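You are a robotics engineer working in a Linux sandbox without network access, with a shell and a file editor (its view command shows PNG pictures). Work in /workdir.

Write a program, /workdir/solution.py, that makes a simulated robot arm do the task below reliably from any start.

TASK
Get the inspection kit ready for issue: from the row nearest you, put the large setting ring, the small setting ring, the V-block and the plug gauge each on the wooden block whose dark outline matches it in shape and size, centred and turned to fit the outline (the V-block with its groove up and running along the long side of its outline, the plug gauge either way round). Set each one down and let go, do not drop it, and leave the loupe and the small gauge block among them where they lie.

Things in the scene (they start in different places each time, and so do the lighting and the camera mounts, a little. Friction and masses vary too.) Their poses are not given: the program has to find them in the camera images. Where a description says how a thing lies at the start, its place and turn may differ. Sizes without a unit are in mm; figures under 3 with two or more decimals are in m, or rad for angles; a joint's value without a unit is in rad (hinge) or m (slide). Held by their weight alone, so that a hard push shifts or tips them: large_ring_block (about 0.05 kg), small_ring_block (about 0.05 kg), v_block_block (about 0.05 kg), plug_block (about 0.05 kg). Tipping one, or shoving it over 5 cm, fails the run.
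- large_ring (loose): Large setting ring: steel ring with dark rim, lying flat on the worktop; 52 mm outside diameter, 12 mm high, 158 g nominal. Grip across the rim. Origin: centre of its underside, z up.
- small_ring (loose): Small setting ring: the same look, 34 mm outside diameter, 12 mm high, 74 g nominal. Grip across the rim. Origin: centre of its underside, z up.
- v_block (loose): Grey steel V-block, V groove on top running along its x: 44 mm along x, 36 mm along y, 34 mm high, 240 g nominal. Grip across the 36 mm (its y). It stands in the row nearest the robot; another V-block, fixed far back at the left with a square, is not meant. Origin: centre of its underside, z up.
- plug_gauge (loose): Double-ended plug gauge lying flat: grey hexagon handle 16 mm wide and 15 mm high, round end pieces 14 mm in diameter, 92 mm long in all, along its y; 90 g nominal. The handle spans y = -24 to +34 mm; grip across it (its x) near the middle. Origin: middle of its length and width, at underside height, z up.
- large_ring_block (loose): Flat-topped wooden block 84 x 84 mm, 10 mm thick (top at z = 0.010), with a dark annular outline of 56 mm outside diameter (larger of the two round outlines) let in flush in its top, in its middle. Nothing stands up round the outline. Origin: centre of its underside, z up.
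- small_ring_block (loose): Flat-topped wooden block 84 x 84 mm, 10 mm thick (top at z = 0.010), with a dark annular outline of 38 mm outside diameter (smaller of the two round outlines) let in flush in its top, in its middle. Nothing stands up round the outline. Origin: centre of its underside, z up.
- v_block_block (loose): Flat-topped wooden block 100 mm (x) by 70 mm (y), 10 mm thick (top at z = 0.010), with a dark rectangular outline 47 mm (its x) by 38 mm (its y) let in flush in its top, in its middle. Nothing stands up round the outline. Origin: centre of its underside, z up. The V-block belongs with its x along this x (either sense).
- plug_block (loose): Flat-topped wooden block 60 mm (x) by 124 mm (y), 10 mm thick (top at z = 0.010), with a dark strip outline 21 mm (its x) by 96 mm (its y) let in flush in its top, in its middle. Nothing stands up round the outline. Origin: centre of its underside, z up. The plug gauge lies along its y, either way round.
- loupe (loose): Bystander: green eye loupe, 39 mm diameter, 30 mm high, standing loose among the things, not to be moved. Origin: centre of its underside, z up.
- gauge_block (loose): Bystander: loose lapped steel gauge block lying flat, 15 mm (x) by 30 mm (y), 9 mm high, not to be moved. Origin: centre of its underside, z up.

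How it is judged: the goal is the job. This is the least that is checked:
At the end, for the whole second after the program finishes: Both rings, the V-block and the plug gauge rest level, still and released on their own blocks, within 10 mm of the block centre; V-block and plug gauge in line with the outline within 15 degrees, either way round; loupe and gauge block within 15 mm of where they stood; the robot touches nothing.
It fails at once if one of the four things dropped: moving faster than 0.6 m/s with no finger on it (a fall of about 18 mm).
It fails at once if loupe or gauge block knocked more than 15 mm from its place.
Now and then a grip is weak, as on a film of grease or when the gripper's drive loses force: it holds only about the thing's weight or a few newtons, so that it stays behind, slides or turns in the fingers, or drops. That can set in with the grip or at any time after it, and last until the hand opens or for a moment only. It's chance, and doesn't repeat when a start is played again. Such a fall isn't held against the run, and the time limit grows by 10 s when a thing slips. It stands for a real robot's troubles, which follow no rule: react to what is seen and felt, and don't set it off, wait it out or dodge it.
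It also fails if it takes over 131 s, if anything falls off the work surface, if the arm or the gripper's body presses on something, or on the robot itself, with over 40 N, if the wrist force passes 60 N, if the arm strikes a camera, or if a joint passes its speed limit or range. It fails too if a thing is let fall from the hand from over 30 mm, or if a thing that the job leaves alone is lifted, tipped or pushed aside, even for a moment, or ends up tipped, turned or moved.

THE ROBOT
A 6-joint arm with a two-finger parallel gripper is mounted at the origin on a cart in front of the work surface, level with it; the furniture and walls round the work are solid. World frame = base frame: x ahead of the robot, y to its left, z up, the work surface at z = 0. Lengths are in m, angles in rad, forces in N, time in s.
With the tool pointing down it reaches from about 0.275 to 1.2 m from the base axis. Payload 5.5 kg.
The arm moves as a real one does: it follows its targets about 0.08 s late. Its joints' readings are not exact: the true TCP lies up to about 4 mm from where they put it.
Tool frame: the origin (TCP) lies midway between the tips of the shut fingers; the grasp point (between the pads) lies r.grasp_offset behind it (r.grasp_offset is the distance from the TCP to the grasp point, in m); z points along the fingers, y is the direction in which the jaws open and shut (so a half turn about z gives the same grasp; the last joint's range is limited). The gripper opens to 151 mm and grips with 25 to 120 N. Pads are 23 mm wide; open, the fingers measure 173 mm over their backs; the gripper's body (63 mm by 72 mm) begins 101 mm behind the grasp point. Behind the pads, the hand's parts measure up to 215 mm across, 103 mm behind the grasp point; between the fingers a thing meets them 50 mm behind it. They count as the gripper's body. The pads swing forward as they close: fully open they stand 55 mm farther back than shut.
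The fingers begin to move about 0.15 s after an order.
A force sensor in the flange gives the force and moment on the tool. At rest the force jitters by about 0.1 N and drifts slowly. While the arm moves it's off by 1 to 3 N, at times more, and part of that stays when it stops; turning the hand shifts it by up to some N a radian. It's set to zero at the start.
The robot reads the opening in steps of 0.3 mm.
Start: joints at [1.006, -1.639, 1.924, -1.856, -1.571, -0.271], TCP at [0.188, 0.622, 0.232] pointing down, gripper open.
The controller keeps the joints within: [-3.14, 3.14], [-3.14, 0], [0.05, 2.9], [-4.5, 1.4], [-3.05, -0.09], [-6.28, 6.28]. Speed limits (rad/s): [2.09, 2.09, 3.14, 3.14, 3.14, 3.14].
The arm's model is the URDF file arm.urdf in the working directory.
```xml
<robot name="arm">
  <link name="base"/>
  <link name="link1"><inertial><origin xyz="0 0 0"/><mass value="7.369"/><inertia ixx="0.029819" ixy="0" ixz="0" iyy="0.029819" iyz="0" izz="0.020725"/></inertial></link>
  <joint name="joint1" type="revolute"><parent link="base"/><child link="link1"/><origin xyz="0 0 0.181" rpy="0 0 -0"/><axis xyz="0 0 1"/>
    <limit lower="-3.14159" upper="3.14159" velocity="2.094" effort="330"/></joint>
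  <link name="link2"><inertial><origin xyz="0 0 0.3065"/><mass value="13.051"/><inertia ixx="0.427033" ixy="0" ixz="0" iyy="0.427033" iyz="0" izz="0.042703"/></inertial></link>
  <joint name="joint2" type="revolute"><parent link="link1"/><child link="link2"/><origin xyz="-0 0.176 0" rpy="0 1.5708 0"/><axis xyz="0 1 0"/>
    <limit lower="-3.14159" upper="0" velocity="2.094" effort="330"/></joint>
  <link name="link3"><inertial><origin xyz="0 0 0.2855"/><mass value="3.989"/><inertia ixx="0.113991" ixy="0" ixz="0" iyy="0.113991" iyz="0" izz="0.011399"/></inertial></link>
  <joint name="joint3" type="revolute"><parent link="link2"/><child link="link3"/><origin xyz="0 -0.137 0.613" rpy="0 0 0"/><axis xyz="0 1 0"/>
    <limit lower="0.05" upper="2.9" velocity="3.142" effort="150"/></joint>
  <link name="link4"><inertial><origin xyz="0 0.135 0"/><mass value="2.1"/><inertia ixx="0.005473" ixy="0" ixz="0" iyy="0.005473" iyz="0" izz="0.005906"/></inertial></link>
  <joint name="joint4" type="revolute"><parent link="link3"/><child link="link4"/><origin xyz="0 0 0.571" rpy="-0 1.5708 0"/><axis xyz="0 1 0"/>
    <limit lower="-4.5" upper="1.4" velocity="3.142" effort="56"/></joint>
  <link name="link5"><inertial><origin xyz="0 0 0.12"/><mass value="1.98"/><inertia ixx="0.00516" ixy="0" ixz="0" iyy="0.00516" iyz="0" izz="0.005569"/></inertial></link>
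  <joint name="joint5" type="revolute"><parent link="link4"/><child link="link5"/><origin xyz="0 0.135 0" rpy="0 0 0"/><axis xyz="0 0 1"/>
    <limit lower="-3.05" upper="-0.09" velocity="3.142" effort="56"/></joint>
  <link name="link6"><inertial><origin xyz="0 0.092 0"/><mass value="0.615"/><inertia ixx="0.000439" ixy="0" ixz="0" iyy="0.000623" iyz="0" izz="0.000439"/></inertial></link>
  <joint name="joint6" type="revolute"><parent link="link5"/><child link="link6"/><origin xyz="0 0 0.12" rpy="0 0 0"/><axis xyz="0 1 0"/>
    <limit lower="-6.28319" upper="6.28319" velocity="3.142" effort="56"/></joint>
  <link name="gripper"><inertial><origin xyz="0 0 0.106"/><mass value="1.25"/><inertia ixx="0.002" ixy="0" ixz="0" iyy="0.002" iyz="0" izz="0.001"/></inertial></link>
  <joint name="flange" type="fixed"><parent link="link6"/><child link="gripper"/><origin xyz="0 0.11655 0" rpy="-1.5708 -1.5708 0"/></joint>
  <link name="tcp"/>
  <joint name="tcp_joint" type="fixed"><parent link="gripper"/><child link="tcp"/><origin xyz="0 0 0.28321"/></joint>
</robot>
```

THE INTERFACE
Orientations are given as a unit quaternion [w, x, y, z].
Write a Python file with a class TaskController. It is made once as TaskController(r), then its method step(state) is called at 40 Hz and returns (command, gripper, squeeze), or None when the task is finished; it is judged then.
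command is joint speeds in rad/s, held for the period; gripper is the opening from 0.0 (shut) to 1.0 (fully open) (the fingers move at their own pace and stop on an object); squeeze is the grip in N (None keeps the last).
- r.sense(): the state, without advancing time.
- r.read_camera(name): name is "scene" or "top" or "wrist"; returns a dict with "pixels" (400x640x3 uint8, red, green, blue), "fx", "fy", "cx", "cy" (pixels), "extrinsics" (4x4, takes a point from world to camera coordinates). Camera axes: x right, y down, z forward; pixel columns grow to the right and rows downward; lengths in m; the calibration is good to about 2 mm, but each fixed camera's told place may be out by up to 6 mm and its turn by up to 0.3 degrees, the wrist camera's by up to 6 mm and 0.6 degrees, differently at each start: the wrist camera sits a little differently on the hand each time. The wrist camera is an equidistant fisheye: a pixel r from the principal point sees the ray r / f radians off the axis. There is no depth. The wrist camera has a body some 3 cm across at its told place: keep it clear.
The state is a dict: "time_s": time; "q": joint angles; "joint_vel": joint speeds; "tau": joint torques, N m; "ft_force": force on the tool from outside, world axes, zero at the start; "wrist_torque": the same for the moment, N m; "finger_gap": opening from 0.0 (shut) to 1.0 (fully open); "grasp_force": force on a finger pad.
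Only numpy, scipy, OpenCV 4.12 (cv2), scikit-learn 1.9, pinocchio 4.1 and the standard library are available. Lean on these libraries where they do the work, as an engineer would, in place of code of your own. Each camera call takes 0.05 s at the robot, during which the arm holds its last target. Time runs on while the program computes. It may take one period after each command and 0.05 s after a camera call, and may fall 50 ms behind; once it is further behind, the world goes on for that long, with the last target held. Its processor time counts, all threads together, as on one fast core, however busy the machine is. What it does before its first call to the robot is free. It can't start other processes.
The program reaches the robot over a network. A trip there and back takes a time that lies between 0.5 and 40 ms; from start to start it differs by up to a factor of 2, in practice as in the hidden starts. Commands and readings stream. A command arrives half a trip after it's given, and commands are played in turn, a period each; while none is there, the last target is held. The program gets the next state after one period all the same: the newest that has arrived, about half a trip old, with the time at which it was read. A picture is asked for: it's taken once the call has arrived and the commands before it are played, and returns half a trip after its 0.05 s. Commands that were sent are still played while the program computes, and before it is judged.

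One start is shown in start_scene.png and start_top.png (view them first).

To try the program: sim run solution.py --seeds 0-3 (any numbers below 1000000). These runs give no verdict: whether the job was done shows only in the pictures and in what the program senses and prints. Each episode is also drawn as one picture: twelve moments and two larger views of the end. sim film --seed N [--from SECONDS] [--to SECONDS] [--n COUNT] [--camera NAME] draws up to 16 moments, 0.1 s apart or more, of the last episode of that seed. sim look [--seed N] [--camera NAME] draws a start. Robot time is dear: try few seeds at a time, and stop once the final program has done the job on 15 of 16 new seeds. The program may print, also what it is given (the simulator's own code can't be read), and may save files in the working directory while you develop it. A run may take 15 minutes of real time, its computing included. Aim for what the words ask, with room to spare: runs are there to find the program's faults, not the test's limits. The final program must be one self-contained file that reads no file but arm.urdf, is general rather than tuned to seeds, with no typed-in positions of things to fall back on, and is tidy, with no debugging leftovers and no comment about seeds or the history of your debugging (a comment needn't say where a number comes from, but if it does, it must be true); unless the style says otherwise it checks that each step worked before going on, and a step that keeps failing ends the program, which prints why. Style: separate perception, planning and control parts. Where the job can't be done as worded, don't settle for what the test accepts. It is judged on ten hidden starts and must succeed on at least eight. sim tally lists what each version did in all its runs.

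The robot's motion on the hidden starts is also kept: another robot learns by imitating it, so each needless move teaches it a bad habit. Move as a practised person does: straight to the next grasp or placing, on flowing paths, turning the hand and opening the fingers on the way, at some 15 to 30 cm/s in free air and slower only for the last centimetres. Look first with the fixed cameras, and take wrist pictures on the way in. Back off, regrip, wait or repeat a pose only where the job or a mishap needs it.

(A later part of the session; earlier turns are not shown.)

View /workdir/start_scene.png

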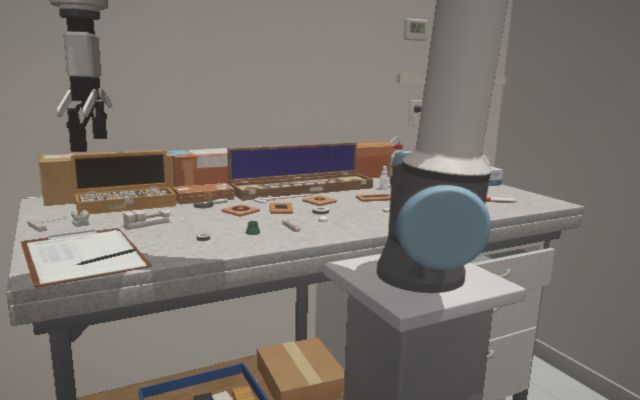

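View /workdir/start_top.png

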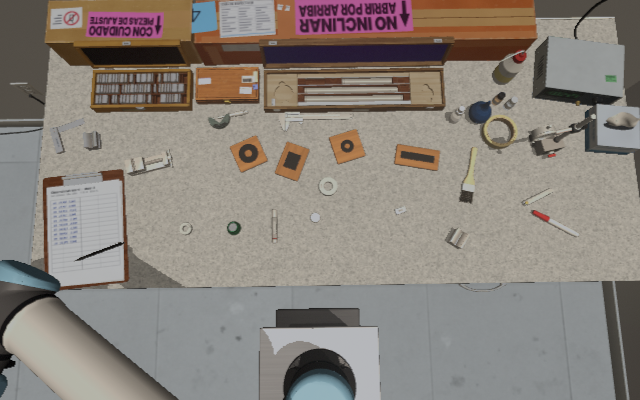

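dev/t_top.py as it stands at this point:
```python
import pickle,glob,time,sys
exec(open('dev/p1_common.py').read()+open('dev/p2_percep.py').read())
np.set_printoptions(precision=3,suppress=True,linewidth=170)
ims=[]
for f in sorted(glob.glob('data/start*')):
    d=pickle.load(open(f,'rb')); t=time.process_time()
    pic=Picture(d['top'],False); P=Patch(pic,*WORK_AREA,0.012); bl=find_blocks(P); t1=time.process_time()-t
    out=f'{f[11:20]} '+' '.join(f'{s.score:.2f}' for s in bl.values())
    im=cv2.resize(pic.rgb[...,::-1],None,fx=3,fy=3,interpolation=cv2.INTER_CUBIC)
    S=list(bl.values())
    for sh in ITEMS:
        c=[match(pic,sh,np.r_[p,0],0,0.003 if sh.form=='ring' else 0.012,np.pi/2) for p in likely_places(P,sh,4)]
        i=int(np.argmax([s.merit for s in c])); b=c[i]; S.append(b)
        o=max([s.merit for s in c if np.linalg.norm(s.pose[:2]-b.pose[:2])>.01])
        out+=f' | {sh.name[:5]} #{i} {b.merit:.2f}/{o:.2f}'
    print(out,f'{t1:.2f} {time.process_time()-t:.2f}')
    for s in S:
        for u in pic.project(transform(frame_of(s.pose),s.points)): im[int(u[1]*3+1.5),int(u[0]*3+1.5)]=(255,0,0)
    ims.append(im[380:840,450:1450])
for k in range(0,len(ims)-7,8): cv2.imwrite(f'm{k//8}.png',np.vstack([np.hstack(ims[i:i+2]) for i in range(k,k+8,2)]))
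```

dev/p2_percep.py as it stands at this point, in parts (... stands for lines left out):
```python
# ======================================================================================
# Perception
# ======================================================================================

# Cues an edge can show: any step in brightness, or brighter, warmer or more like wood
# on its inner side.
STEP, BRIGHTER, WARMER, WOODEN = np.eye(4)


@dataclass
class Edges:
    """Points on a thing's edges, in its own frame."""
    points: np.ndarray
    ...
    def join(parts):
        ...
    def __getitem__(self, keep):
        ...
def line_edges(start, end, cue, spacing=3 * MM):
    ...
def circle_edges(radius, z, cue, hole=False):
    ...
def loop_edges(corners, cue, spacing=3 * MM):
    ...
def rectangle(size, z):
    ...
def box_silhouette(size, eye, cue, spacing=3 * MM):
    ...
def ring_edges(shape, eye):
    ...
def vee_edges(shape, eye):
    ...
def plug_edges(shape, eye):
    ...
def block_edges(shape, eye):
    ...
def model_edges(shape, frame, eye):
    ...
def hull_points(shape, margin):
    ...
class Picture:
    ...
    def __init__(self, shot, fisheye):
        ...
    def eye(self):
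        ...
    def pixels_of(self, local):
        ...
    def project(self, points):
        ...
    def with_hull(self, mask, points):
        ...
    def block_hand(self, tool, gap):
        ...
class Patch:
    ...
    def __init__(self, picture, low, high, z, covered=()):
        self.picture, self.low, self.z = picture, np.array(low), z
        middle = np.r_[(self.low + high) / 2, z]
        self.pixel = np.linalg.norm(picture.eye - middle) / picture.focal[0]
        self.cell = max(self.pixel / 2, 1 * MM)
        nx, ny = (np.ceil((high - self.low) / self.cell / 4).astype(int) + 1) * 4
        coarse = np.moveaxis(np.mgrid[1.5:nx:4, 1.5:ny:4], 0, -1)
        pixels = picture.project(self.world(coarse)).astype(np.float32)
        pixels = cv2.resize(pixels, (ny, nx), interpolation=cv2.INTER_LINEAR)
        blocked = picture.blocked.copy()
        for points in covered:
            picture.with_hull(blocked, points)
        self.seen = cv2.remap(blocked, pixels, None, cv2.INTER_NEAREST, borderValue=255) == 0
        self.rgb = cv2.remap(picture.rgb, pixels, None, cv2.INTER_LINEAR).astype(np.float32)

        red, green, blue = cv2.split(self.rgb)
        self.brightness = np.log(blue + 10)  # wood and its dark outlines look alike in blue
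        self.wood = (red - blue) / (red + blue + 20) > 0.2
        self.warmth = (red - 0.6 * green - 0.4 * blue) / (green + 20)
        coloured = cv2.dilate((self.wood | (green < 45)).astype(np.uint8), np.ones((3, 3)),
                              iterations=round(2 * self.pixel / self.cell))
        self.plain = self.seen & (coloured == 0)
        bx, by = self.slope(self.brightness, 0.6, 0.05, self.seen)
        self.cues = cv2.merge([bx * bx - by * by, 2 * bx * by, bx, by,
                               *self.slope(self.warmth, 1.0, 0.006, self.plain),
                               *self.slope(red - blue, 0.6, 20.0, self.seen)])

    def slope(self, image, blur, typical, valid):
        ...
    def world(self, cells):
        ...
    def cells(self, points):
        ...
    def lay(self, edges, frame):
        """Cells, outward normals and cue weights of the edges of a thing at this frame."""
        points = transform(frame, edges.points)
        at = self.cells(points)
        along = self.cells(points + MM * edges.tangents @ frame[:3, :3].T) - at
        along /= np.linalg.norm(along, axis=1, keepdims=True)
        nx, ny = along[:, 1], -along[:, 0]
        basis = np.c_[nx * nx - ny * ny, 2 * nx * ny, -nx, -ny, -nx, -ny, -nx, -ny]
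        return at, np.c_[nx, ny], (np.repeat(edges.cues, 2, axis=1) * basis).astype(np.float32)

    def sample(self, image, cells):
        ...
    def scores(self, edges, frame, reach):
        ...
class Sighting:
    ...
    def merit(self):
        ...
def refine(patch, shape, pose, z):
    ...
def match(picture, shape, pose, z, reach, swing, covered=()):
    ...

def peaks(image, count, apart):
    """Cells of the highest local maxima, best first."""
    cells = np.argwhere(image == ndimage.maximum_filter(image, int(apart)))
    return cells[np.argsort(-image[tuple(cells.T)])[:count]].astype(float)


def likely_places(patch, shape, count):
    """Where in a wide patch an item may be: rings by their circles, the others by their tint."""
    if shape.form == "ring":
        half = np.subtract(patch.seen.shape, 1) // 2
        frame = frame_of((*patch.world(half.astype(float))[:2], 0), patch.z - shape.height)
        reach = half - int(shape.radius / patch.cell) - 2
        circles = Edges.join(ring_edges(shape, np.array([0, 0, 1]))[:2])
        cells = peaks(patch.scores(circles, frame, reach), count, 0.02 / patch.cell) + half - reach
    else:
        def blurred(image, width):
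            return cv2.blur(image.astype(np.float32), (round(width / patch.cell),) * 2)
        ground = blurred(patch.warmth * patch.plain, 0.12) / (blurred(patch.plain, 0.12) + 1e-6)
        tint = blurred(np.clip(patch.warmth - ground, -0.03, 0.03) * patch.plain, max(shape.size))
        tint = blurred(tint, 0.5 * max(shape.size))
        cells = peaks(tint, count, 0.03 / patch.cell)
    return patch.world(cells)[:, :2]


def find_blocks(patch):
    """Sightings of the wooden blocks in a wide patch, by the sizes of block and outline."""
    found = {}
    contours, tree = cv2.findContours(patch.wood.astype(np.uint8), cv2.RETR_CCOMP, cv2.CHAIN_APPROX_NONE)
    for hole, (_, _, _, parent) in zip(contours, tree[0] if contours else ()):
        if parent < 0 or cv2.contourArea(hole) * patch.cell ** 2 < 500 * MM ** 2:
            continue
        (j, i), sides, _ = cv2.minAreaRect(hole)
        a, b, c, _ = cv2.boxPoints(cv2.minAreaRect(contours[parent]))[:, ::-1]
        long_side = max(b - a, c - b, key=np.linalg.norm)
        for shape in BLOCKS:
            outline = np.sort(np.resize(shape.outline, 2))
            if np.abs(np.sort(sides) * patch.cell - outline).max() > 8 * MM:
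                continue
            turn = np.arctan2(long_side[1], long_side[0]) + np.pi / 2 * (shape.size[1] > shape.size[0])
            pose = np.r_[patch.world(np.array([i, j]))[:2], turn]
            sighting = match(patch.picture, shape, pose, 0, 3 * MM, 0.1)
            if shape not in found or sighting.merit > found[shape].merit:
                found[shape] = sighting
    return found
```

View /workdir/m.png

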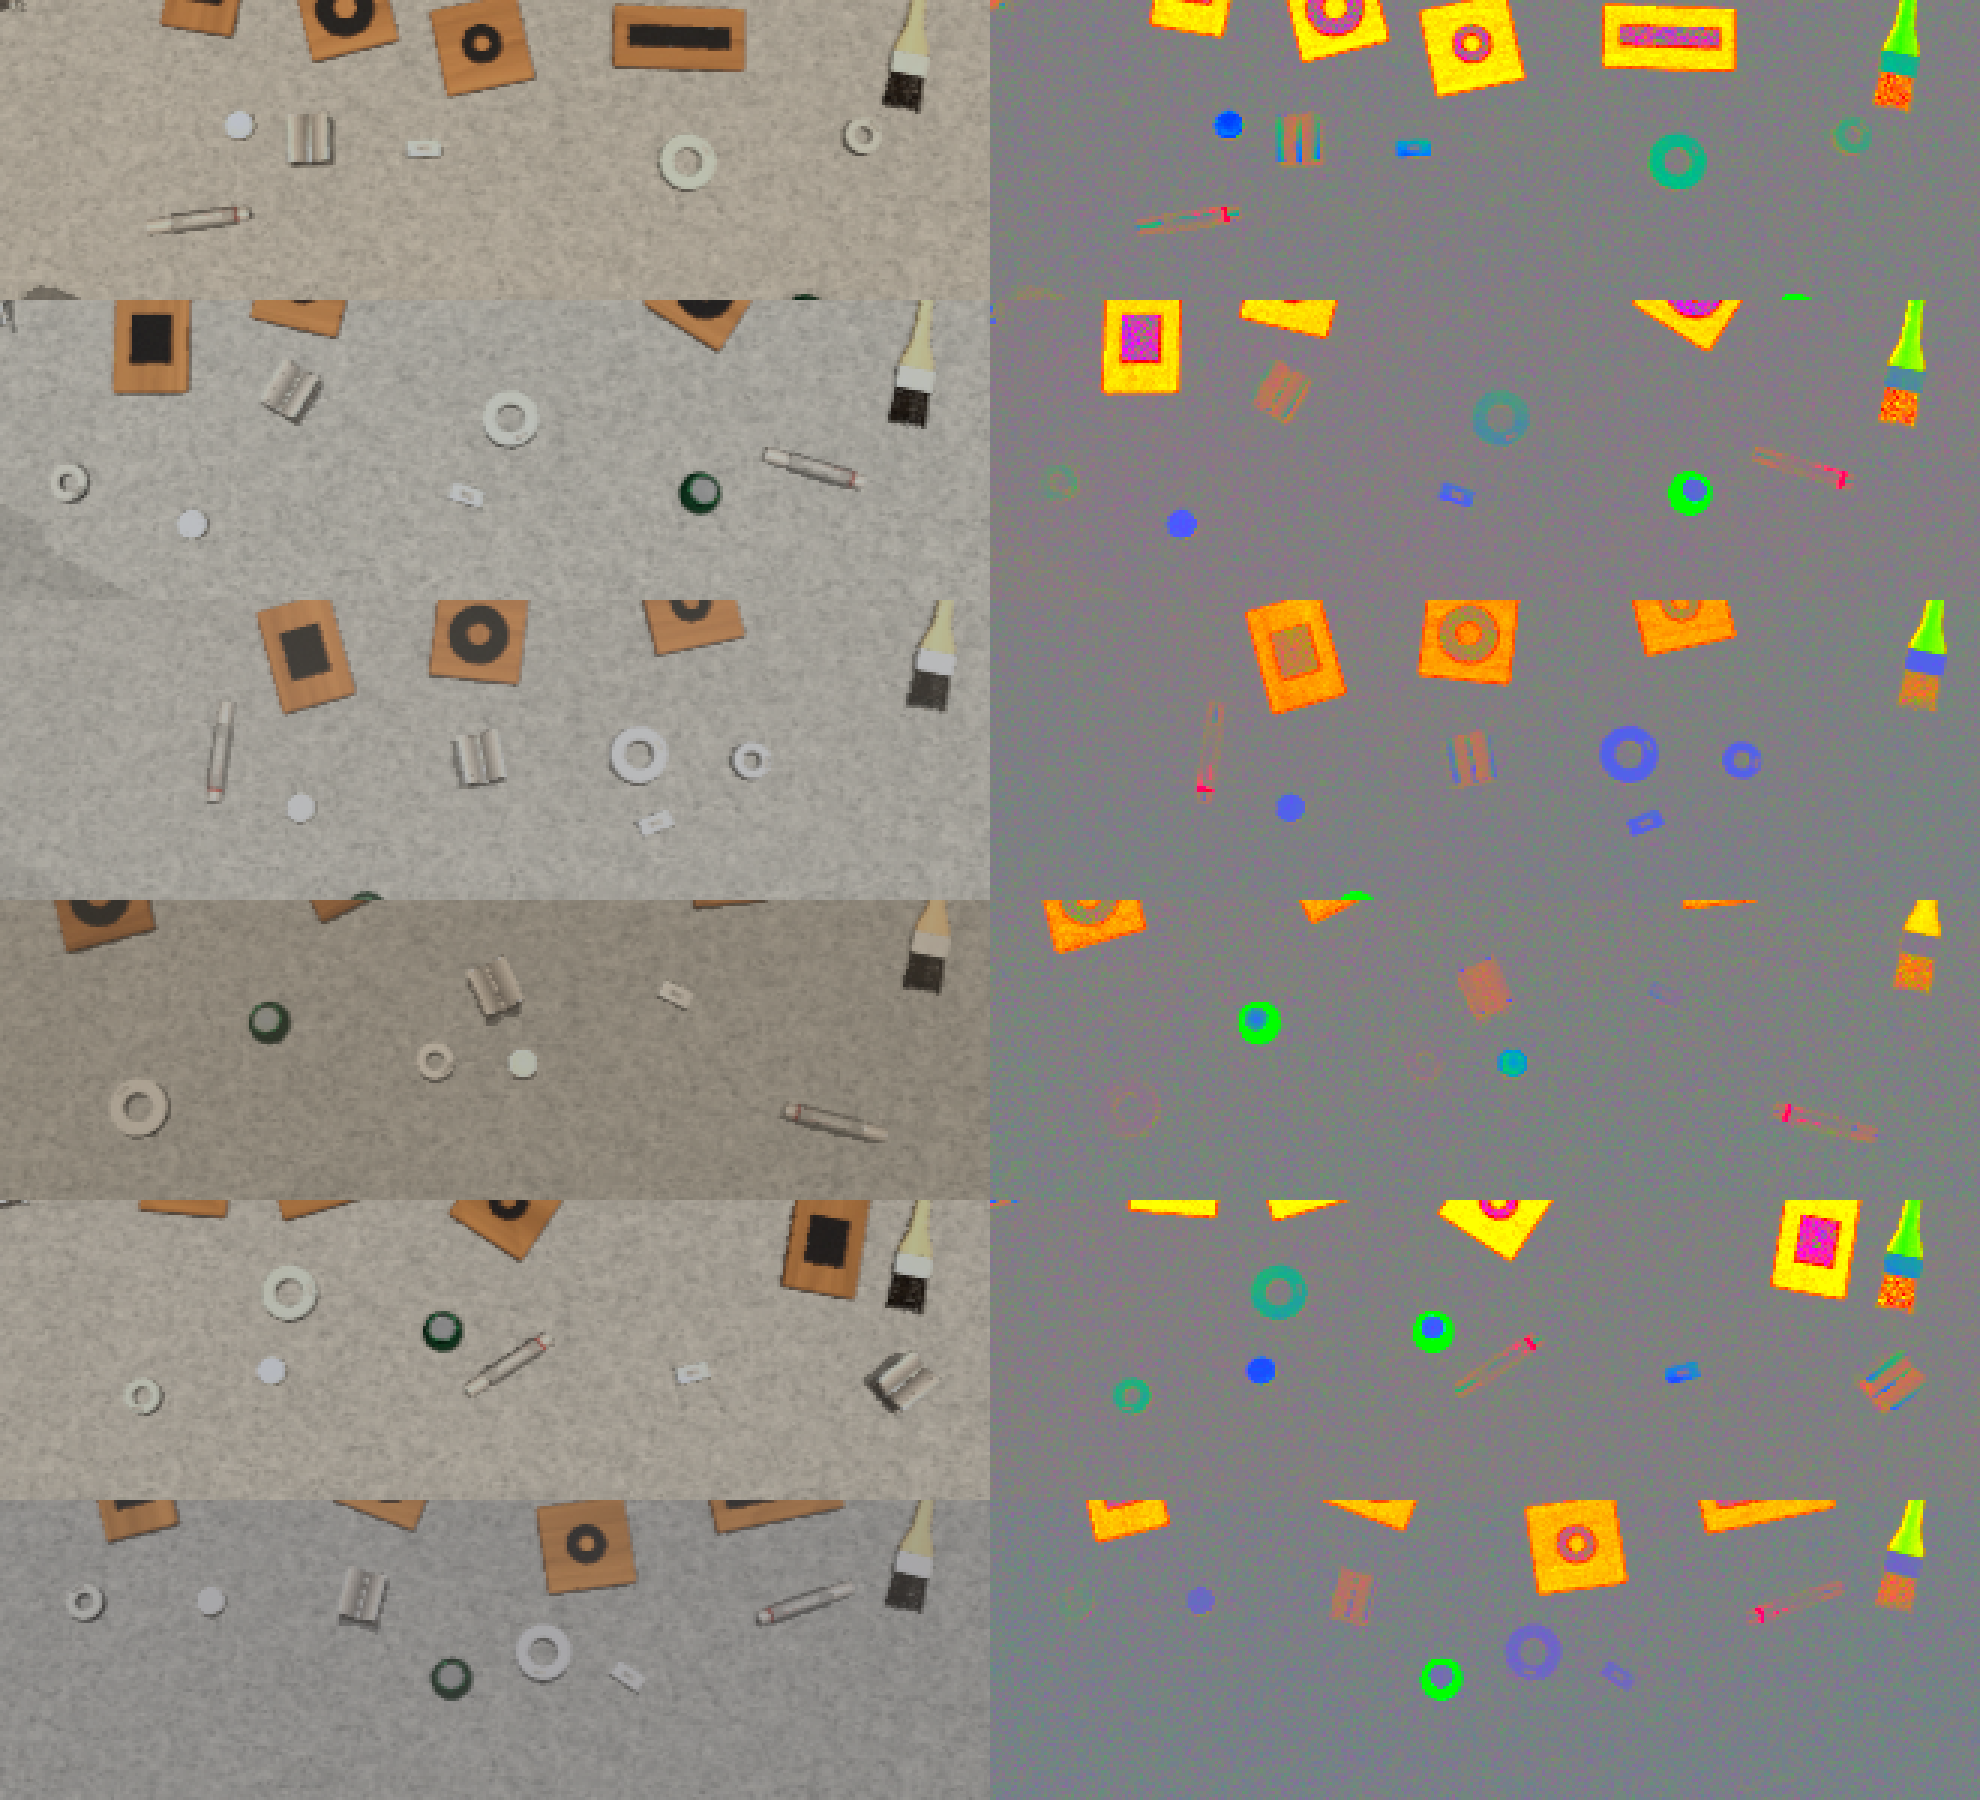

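```bash
cd /workdir; python3 - <<'E'
import re
s=open('dev/p2_percep.py').read()
s=s.replace('''# Cues an edge can show: any step in brightness, or brighter, warmer or more like wood
# on its inner side.
STEP, BRIGHTER, WARMER, WOODEN''','''# Cues an edge can show: any step in brightness, any step in tint (which shadows do not
# make), or being brighter or redder on its inner side.
STEP, TINT, BRIGHTER, REDDER''').replace('WARMER','TINT').replace('WOODEN','REDDER')
s=s.replace("0.4 * STEP + 0.6 * BRIGHTER + 0.2 * TINT","0.4 * STEP + 0.6 * BRIGHTER + 0.3 * TINT")
s=s.replace("0.3 * STEP + TINT, 0.6 * STEP, []","0.5 * STEP + 0.8 * TINT, 0.7 * STEP, []")
s=s.replace('''                                0.3 * STEP + TINT, 1.2 * MM))
''','''                                0.5 * STEP + 0.5 * TINT, 1.5 * MM))
        band = centre + (0, PLUG_BAND + side * 1.5 * MM, 0) + 0.95 * up
        parts.append(line_edges(band + 0.6 * side * across, band - 0.6 * side * across, 2 * REDDER, 2 * MM))
''').replace("0.6 * STEP + 0.6 * TINT))","0.6 * STEP + 0.4 * TINT))")
a=s.index("        bx, by = self.slope"); b=s.index("    def slope")
s=s[:a]+'''        bx, by = self.slope(self.brightness, 0.6, 0.05, self.seen)
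        tx, ty = self.slope(self.warmth, 1.0, 0.005, self.plain)
        self.cues = cv2.merge([bx * bx - by * by, 2 * bx * by, tx * tx - ty * ty, 2 * tx * ty,
                               bx, by, *self.slope(red - blue, 0.6, 15.0, self.seen)])

'''+s[b:]
s=s.replace("basis = np.c_[nx * nx - ny * ny, 2 * nx * ny, -nx, -ny, -nx, -ny, -nx, -ny]","either_way = np.c_[nx * nx - ny * ny, 2 * nx * ny]\n        basis = np.c_[either_way, either_way, -nx, -ny, -nx, -ny]")
a=s.index("def likely_places"); b=s.index("def find_blocks")
s=s[:a]+'''def likely_poses(patch, shape):
    """Where in a wide patch an item may be: rings by their circles, others by parallel edges."""
    if shape.form == "ring":
        half = np.subtract(patch.seen.shape, 1) // 2
        frame = frame_of((*patch.world(half.astype(float))[:2], 0), patch.z - shape.height)
        reach = half - int(shape.radius / patch.cell) - 2
        circles = Edges.join(ring_edges(shape, np.array([0, 0, 1]))[:2])
        cells = peaks(patch.scores(circles, frame, reach), 3, 0.02 / patch.cell) + half - reach
        return [np.r_[place[:2], 0] for place in patch.world(cells.astype(float))]
    grain = (patch.cues[..., :2] + patch.cues[..., 2:4]) * patch.plain[..., None]
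    grain = cv2.GaussianBlur(grain, (0, 0), 0.3 * max(shape.size) / patch.cell)
    cells = peaks(np.linalg.norm(grain, axis=2), 8, 0.04 / patch.cell)
    turns = (0, np.pi) if shape.form == "plug" else (0, np.pi / 2)
    return [np.r_[place[:2], np.arctan2(s, c) / 2 + turn] for turn in turns
            for place, (c, s) in zip(patch.world(cells.astype(float)), grain[tuple(cells.T)])]


'''+s[b:]
s=s.replace("[:count]].astype(float)","[:count]]")
open('dev/p2_percep.py','w').write(s)
s=open('dev/p1_common.py').read()
s=s.replace("12.5 * MM\n","12.5 * MM\nPLUG_BAND = 35 * MM  # y of the plug gauge's red band\n")
open('dev/p1_common.py','w').write(s)
s=open('dev/t_top.py').read()
s=s.replace("match(pic,sh,np.r_[p,0],0,0.003 if sh.form=='ring' else 0.012,np.pi/2) for p in likely_places(P,sh,4)","match(pic,sh,p,0,0.003 if sh.form=='ring' else 0.02,.25) for p in likely_poses(P,sh)")
s=s.replace("        out+=f' | {sh.name[:5]} #{i} {b.merit:.2f}/{o:.2f}'","        o2=max([0]+[s.merit for s in c if abs(wrap(s.pose[2]-b.pose[2],np.pi))>.5 and np.linalg.norm(s.pose[:2]-b.pose[:2])<.03])\n        out+=f' | {sh.name[:5]} #{i:2d} {b.merit:.2f}/{o:.2f}/{o2:.2f}'").replace(">.01])",">.03]+[0])")
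open('dev/t_top.py','w').write(s)
E
python3 dev/t_top.py
```

View /workdir/m1.png

```text
01.pkl 0.91 0.91 0.92 0.91 | large # 0 0.60/0.23/0.00 | small # 0 0.59/0.27/0.00 | V-blo #10 0.51/0.38/0.16 | plug  # 0 0.44/0.44/0.00 0.13 0.65
101242729 0.91 0.91 0.91 0.91 | large # 0 0.61/0.25/0.00 | small # 0 0.61/0.26/0.00 | V-blo #14 0.57/0.31/0.10 | plug  # 2 0.45/0.42/0.00 0.17 0.65
101769187 0.93 0.92 0.92 0.91 | large # 0 0.60/0.22/0.00 | small # 0 0.79/0.33/0.00 | V-blo #14 0.48/0.37/0.16 | plug  # 7 0.46/0.43/0.00 0.11 0.56
102257843 0.93 0.93 0.93 0.93 | large # 0 0.62/0.26/0.00 | small # 0 0.62/0.23/0.00 | V-blo #15 0.53/0.37/0.20 | plug  # 1 0.47/0.39/0.00 0.06 0.49
102268309 0.92 0.91 0.92 0.92 | large # 0 0.61/0.26/0.00 | small # 0 0.56/0.28/0.00 | V-blo #11 0.59/0.36/0.11 | plug  # 3 0.43/0.36/0.00 0.09 0.56
102536367 0.91 0.91 0.92 0.92 | large # 0 0.63/0.22/0.00 | small # 0 0.66/0.36/0.00 | V-blo #13 0.56/0.34/0.16 | plug  #11 0.39/0.38/0.00 0.08 0.48
102569117 0.91 0.90 0.91 0.91 | large # 0 0.63/0.24/0.00 | small # 0 0.67/0.31/0.00 | V-blo #12 0.56/0.31/0.20 | plug  # 1 0.39/0.39/0.00 0.07 0.51
102737208 0.92 0.93 0.93 0.93 | large # 0 0.77/0.19/0.00 | small # 0 0.68/0.37/0.00 | V-blo # 9 0.42/0.38/0.03 | plug  # 0 0.47/0.32/0.00 0.11 0.57
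103701291 0.92 0.92 0.93 0.92 | large # 0 0.74/0.16/0.00 | small # 0 0.62/0.32/0.00 | V-blo #10 0.51/0.38/0.11 | plug  # 1 0.45/0.43/0.00 0.08 0.48
104113635 0.91 0.89 0.90 0.90 | large # 0 0.71/0.21/0.00 | small # 0 0.67/0.32/0.00 | V-blo #11 0.57/0.33/0.22 | plug  # 0 0.41/0.38/0.00 0.04 0.46
104366562 0.90 0.91 0.91 0.90 | large # 0 0.83/0.18/0.00 | small # 0 0.75/0.34/0.00 | V-blo #10 0.45/0.41/0.04 | plug  # 1 0.47/0.41/0.00 0.04 0.49
107227358 0.91 0.91 0.91 0.91 | large # 0 0.50/0.20/0.00 | small # 0 0.58/0.35/0.00 | V-blo #11 0.55/0.34/0.17 | plug  # 4 0.39/0.35/0.00 0.06 0.50
107569224 0.91 0.91 0.90 0.90 | large # 0 0.61/0.16/0.00 | small # 0 0.51/0.30/0.00 | V-blo #12 0.50/0.33/0.12 | plug  # 1 0.38/0.38/0.00 0.07 0.51
91644499. 0.90 0.90 0.90 0.90 | large # 0 0.66/0.26/0.00 | small # 0 0.58/0.30/0.00 | V-blo #12 0.60/0.37/0.21 | plug  # 2 0.40/0.36/0.00 0.08 0.58
92400391. 0.89 0.90 0.89 0.89 | large # 0 0.76/0.19/0.00 | small # 0 0.58/0.24/0.00 | V-blo #13 0.43/0.40/0.11 | plug  # 8 0.44/0.42/0.00 0.07 0.56
92788708. 0.86 0.86 0.86 0.87 | large # 0 0.59/0.25/0.00 | small # 0 0.64/0.29/0.00 | V-blo # 8 0.37/0.27/0.00 | plug  # 0 0.36/0.28/0.00 0.08 0.54
98993349. 0.92 0.92 0.92 0.91 | large # 0 0.74/0.17/0.00 | small # 0 0.68/0.39/0.00 | V-blo # 9 0.42/0.38/0.11 | plug  # 0 0.49/0.38/0.00 0.10 0.51
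```

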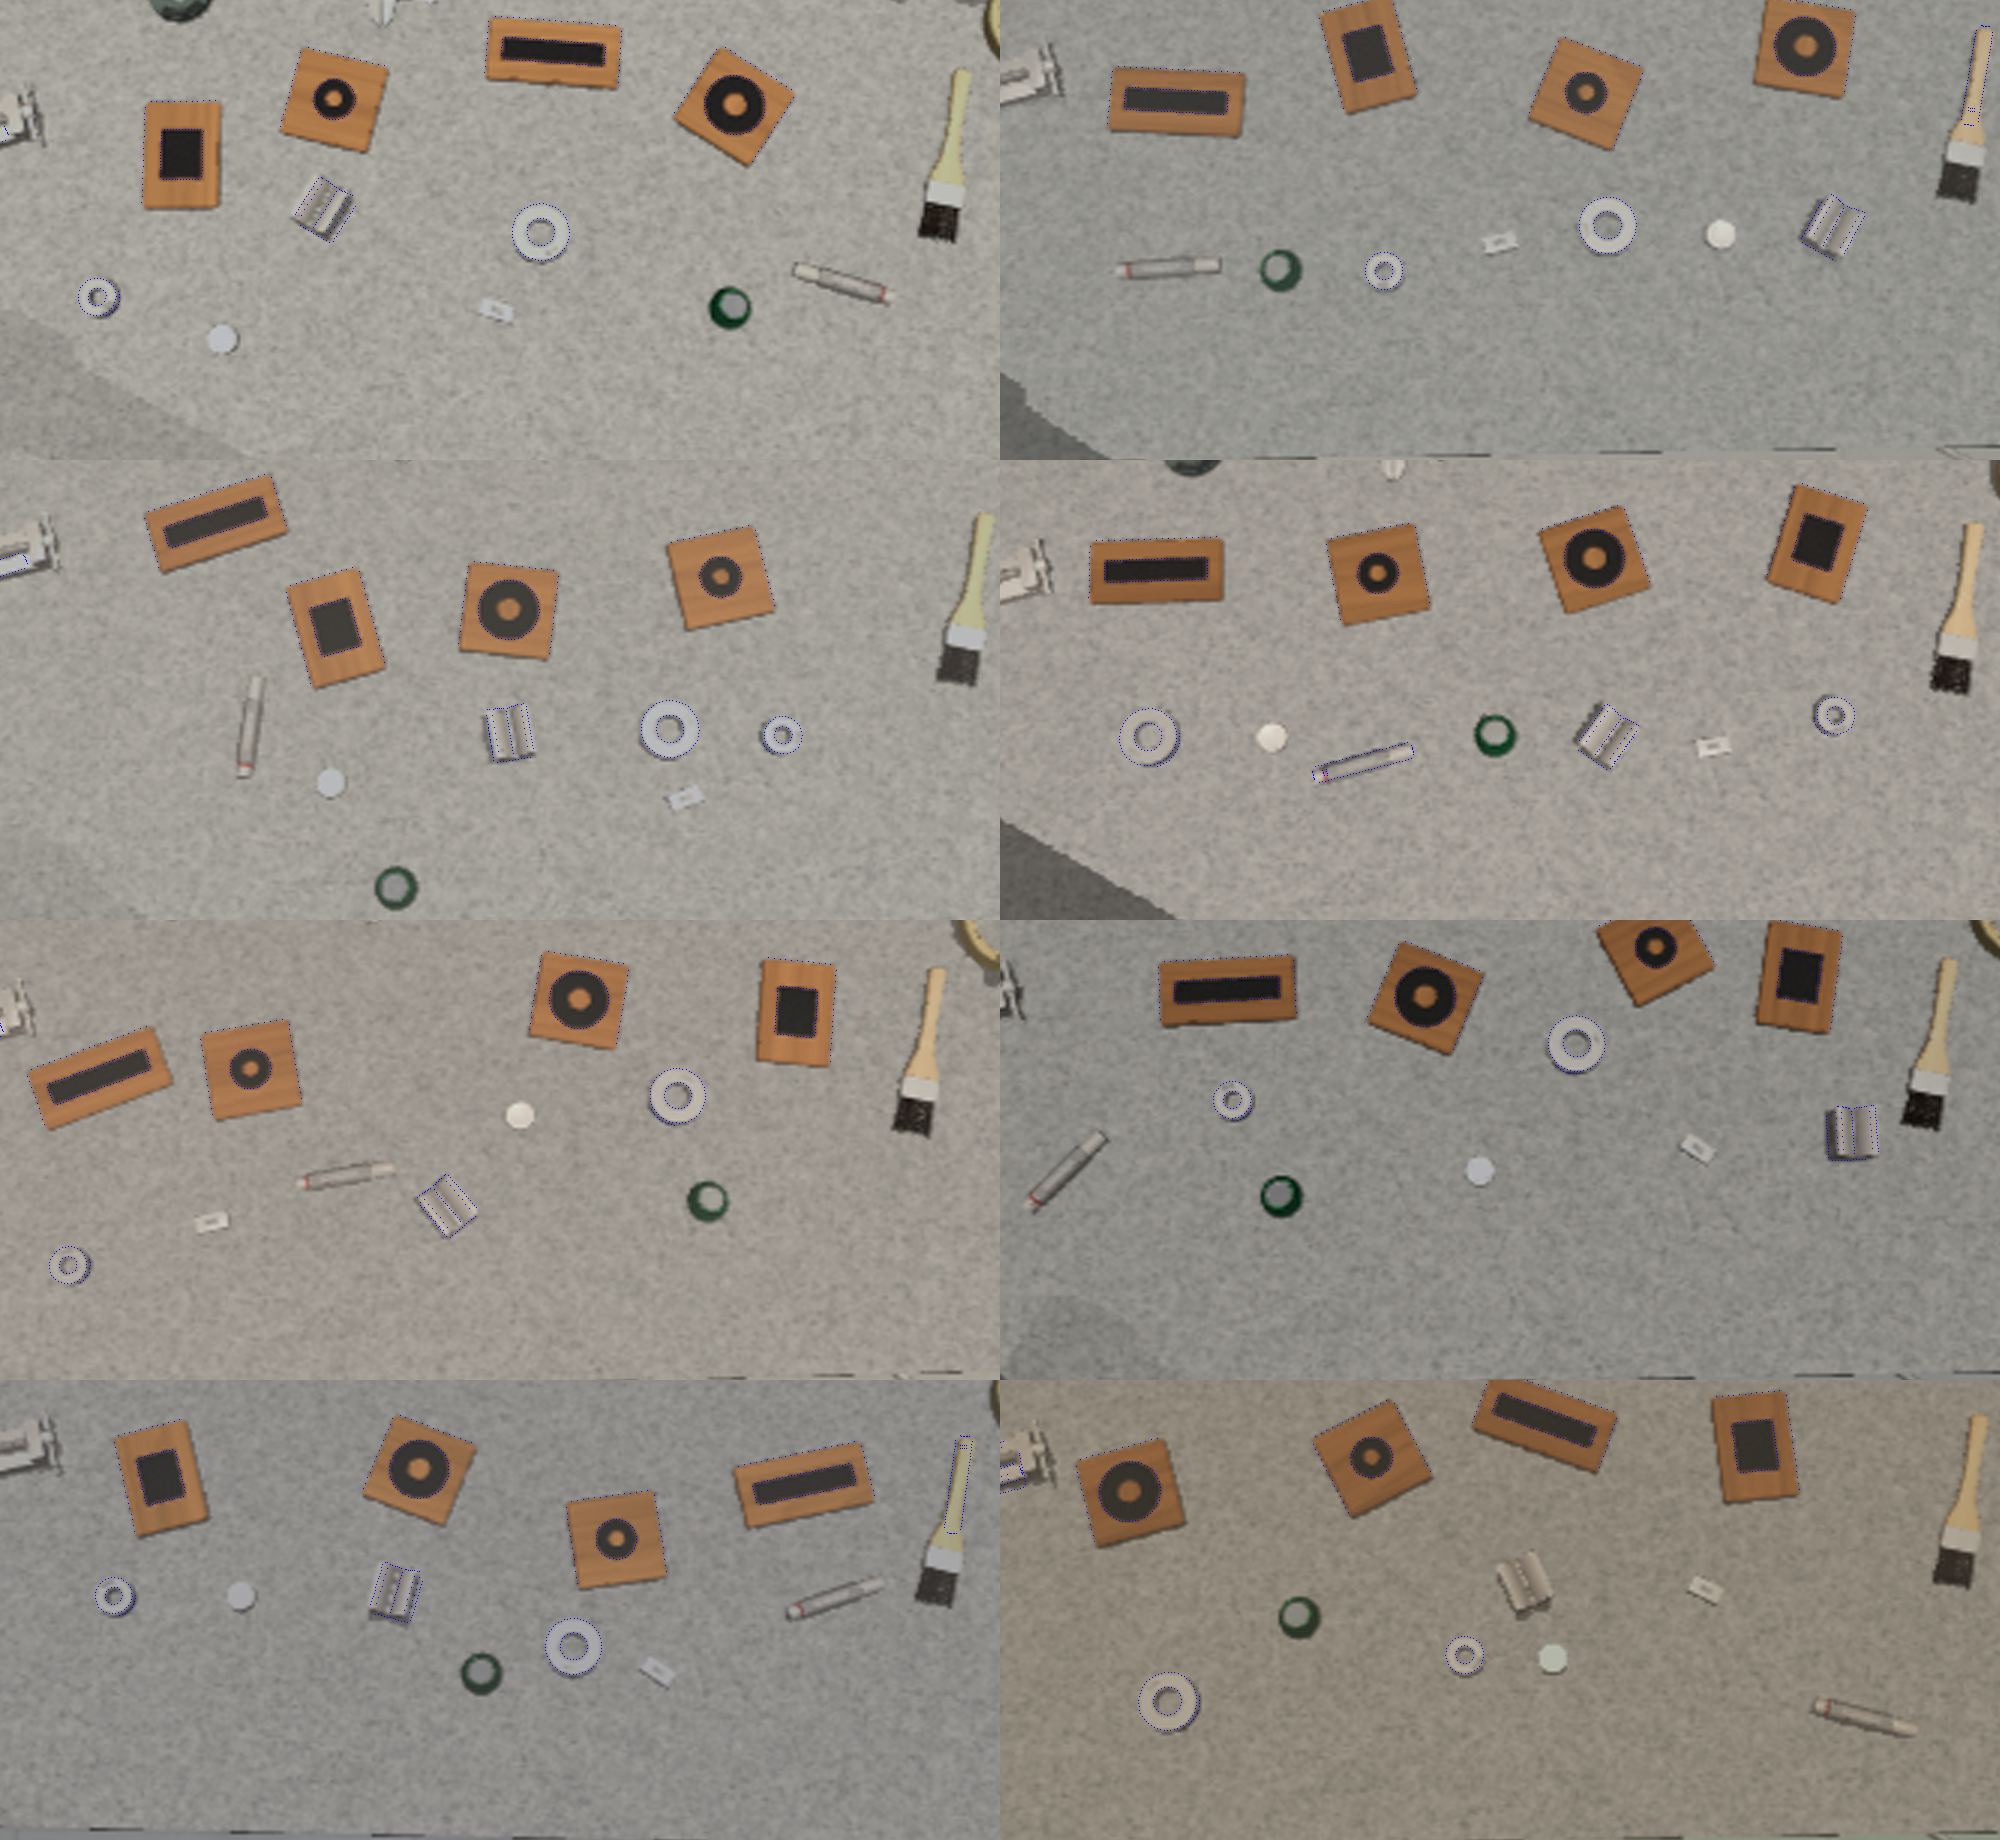

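```bash
cd /workdir; python3 - <<'E'
s=open('dev/p2_percep.py').read()
a=s.index("def peaks"); b=s.index("def find_blocks")
s=s[:a]+'''def likely_poses(patch, shape, allowed):
    """Where in a wide patch an item may be, among the places that allowed() accepts.

    Rings show by their circles, the V-block by its parallel edges, the plug gauge by its band.
    """
    def blurred(image, sigma):
        return cv2.GaussianBlur(image, (0, 0), sigma / patch.cell)

    def peaks(image, count):
        side = int(0.025 / patch.cell) | 1
        cells = np.argwhere((image == cv2.dilate(image, np.ones((side, side)))) & (image > 0))
        cells = cells[allowed(patch.world(cells.astype(float))[:, :2])]
        cells = cells[np.argsort(-image[tuple(cells.T)])[:count]]
        return zip(patch.world(cells.astype(float))[:, :2], map(tuple, cells))

    if shape.form == "ring":
        half = np.subtract(patch.seen.shape, 1) // 2
        frame = frame_of((*patch.world(half.astype(float))[:2], 0), patch.z - shape.height)
        border = int(shape.radius / patch.cell) + 2
        circles = Edges.join(ring_edges(shape, np.array([0, 0, 1]))[:2])
        return [np.r_[place, 0] for place, _ in peaks(np.pad(patch.scores(circles, frame, half - border), border), 3)]
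    grain = blurred((patch.cues[..., :2] + patch.cues[..., 2:4]) * patch.plain[..., None], 0.010)
    across = np.arctan2(grain[..., 1], grain[..., 0]) / 2
    if shape.form == "vee":
        return [np.r_[place, across[cell] + np.pi / 2] for place, cell in peaks(np.linalg.norm(grain, axis=2), 8)]
    red, green, blue = cv2.split(patch.rgb)
    crimson = (red - 2 * green + blue) / (red + 30)  # about zero for greys and for wood
    spots = (blurred(crimson, 0.002) - blurred(crimson, 0.008)) * patch.seen * (red > 50)
    return [np.r_[place - PLUG_BAND * heading(turn + np.pi / 2), turn] for place, cell in peaks(spots, 3)
            for turn in across[cell] + (0, np.pi)]


'''+s[b:]
open('dev/p2_percep.py','w').write(s)
s=open('dev/t_top.py').read()
s=s.replace("likely_poses(P,sh)","likely_poses(P,sh,lambda p:(p[:,0]<np.mean([b.pose[0] for b in bl.values()]))&(abs(p[:,1])<.43))").replace("0.02,.25","0.012,.3")
s=s.replace("{o2:.2f}'","{o2:.2f} {b.pose[0]:.2f} {b.pose[1]:5.2f}'").replace("print(out,","print(out,round(np.mean([b.pose[0] for b in bl.values()]),2),")
open('dev/t_top.py','w').write(s)
E
python3 dev/t_top.py | cut -c30-
```

View /workdir/m1.png

```text
large # 0 0.60/0.23/0.00 0.39  0.17 | small # 0 0.59/0.27/0.00 0.45 -0.22 | V-blo # 4 0.49/0.27/0.00 0.50  0.18 | plug  # 4 0.35/0.15/0.00 0.41 -0.08 0.56 0.19 0.45
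 | large # 0 0.61/0.25/0.00 0.41 -0.26 | small # 0 0.61/0.28/0.00 0.43 -0.11 | V-blo # 2 0.56/0.21/0.00 0.42  0.06 | plug  # 3 0.43/0.16/0.00 0.34  0.25 0.58 0.09 0.36
 | large # 0 0.60/0.22/0.00 0.45  0.31 | small # 0 0.79/0.33/0.00 0.47 -0.07 | V-blo # 1 0.49/0.28/0.00 0.46  0.10 | plug  # 4 0.43/0.17/0.00 0.44 -0.29 0.61 0.07 0.34
 | large # 0 0.62/0.26/0.00 0.45  0.09 | small # 0 0.62/0.25/0.00 0.45 -0.11 | V-blo # 4 0.51/0.28/0.00 0.42  0.31 | plug  # 4 0.38/0.14/0.00 0.44 -0.32 0.6 0.05 0.30
 | large # 0 0.61/0.26/0.00 0.45  0.11 | small # 0 0.56/0.28/0.00 0.44  0.32 | V-blo # 3 0.59/0.37/0.00 0.46 -0.09 | plug  # 4 0.40/0.18/0.00 0.45 -0.32 0.61 0.07 0.27
 | large # 0 0.63/0.22/0.00 0.47  0.41 | small # 0 0.66/0.36/0.00 0.46  0.04 | V-blo # 2 0.57/0.19/0.00 0.42 -0.11 | plug  # 4 0.41/0.08/0.00 0.32 -0.34 0.59 0.08 0.35
 | large # 0 0.63/0.22/0.00 0.45 -0.32 | small # 0 0.67/0.31/0.00 0.44 -0.11 | V-blo # 2 0.52/0.29/0.00 0.44  0.27 | plug  # 4 0.40/0.21/0.00 0.44  0.11 0.6 0.08 0.32
 | large # 0 0.77/0.19/0.00 0.44 -0.22 | small # 0 0.68/0.37/0.00 0.46 -0.38 | V-blo # 0 0.49/0.19/0.00 0.46  0.12 | plug  # 5 0.41/0.22/0.00 0.39  0.23 0.58 0.08 0.29
 | large # 0 0.74/0.16/0.00 0.49 -0.05 | small # 0 0.62/0.32/0.00 0.45  0.35 | V-blo # 0 0.51/0.32/0.00 0.52  0.14 | plug  # 5 0.39/0.12/0.00 0.44 -0.32 0.62 0.09 0.30
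 | large # 0 0.71/0.21/0.00 0.47 -0.10 | small # 0 0.67/0.32/0.00 0.43  0.11 | V-blo # 6 0.59/0.32/0.00 0.46 -0.30 | plug  # 2 0.28/0.11/0.00 0.43  0.31 0.61 0.04 0.25
 | large # 0 0.83/0.18/0.00 0.44 -0.15 | small # 0 0.75/0.34/0.00 0.44 -0.25 | V-blo # 0 0.45/0.31/0.00 0.44 -0.01 | plug  # 2 0.39/0.13/0.00 0.45  0.23 0.58 0.04 0.27
 | large # 0 0.50/0.20/0.00 0.46  0.32 | small # 0 0.58/0.35/0.00 0.46 -0.30 | V-blo # 3 0.54/0.30/0.00 0.45 -0.10 | plug  # 4 0.38/0.11/0.00 0.43  0.12 0.62 0.04 0.27
 | large # 0 0.61/0.16/0.00 0.52 -0.19 | small # 0 0.51/0.30/0.00 0.38  0.37 | V-blo # 3 0.49/0.30/0.00 0.42  0.02 | plug  # 2 0.43/0.15/0.00 0.46  0.12 0.58 0.09 0.31
 | large # 0 0.66/0.26/0.00 0.57 -0.10 | small # 0 0.58/0.30/0.00 0.52  0.21 | V-blo # 0 0.52/0.19/0.00 0.48 -0.34 | plug  # 2 0.42/0.12/0.00 0.45  0.36 0.63 0.12 0.36
 | large # 0 0.76/0.19/0.00 0.44 -0.08 | small # 0 0.58/0.26/0.00 0.47  0.34 | V-blo # 1 0.44/0.28/0.00 0.48  0.08 | plug  # 0 0.31/0.10/0.00 0.49 -0.33 0.58 0.14 0.42
 | large # 0 0.59/0.25/0.00 0.38  0.30 | small # 0 0.64/0.29/0.00 0.42  0.03 | V-blo # 7 0.25/0.18/0.00 0.37 -0.32 | plug  # 2 0.37/0.12/0.00 0.36 -0.33 0.61 0.10 0.34
 | large # 0 0.74/0.17/0.00 0.51  0.16 | small # 0 0.68/0.39/0.00 0.41  0.29 | V-blo # 0 0.40/0.22/0.00 0.41 -0.41 | plug  # 4 0.18/0.10/0.13 0.45 -0.03 0.6 0.14 0.39
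```

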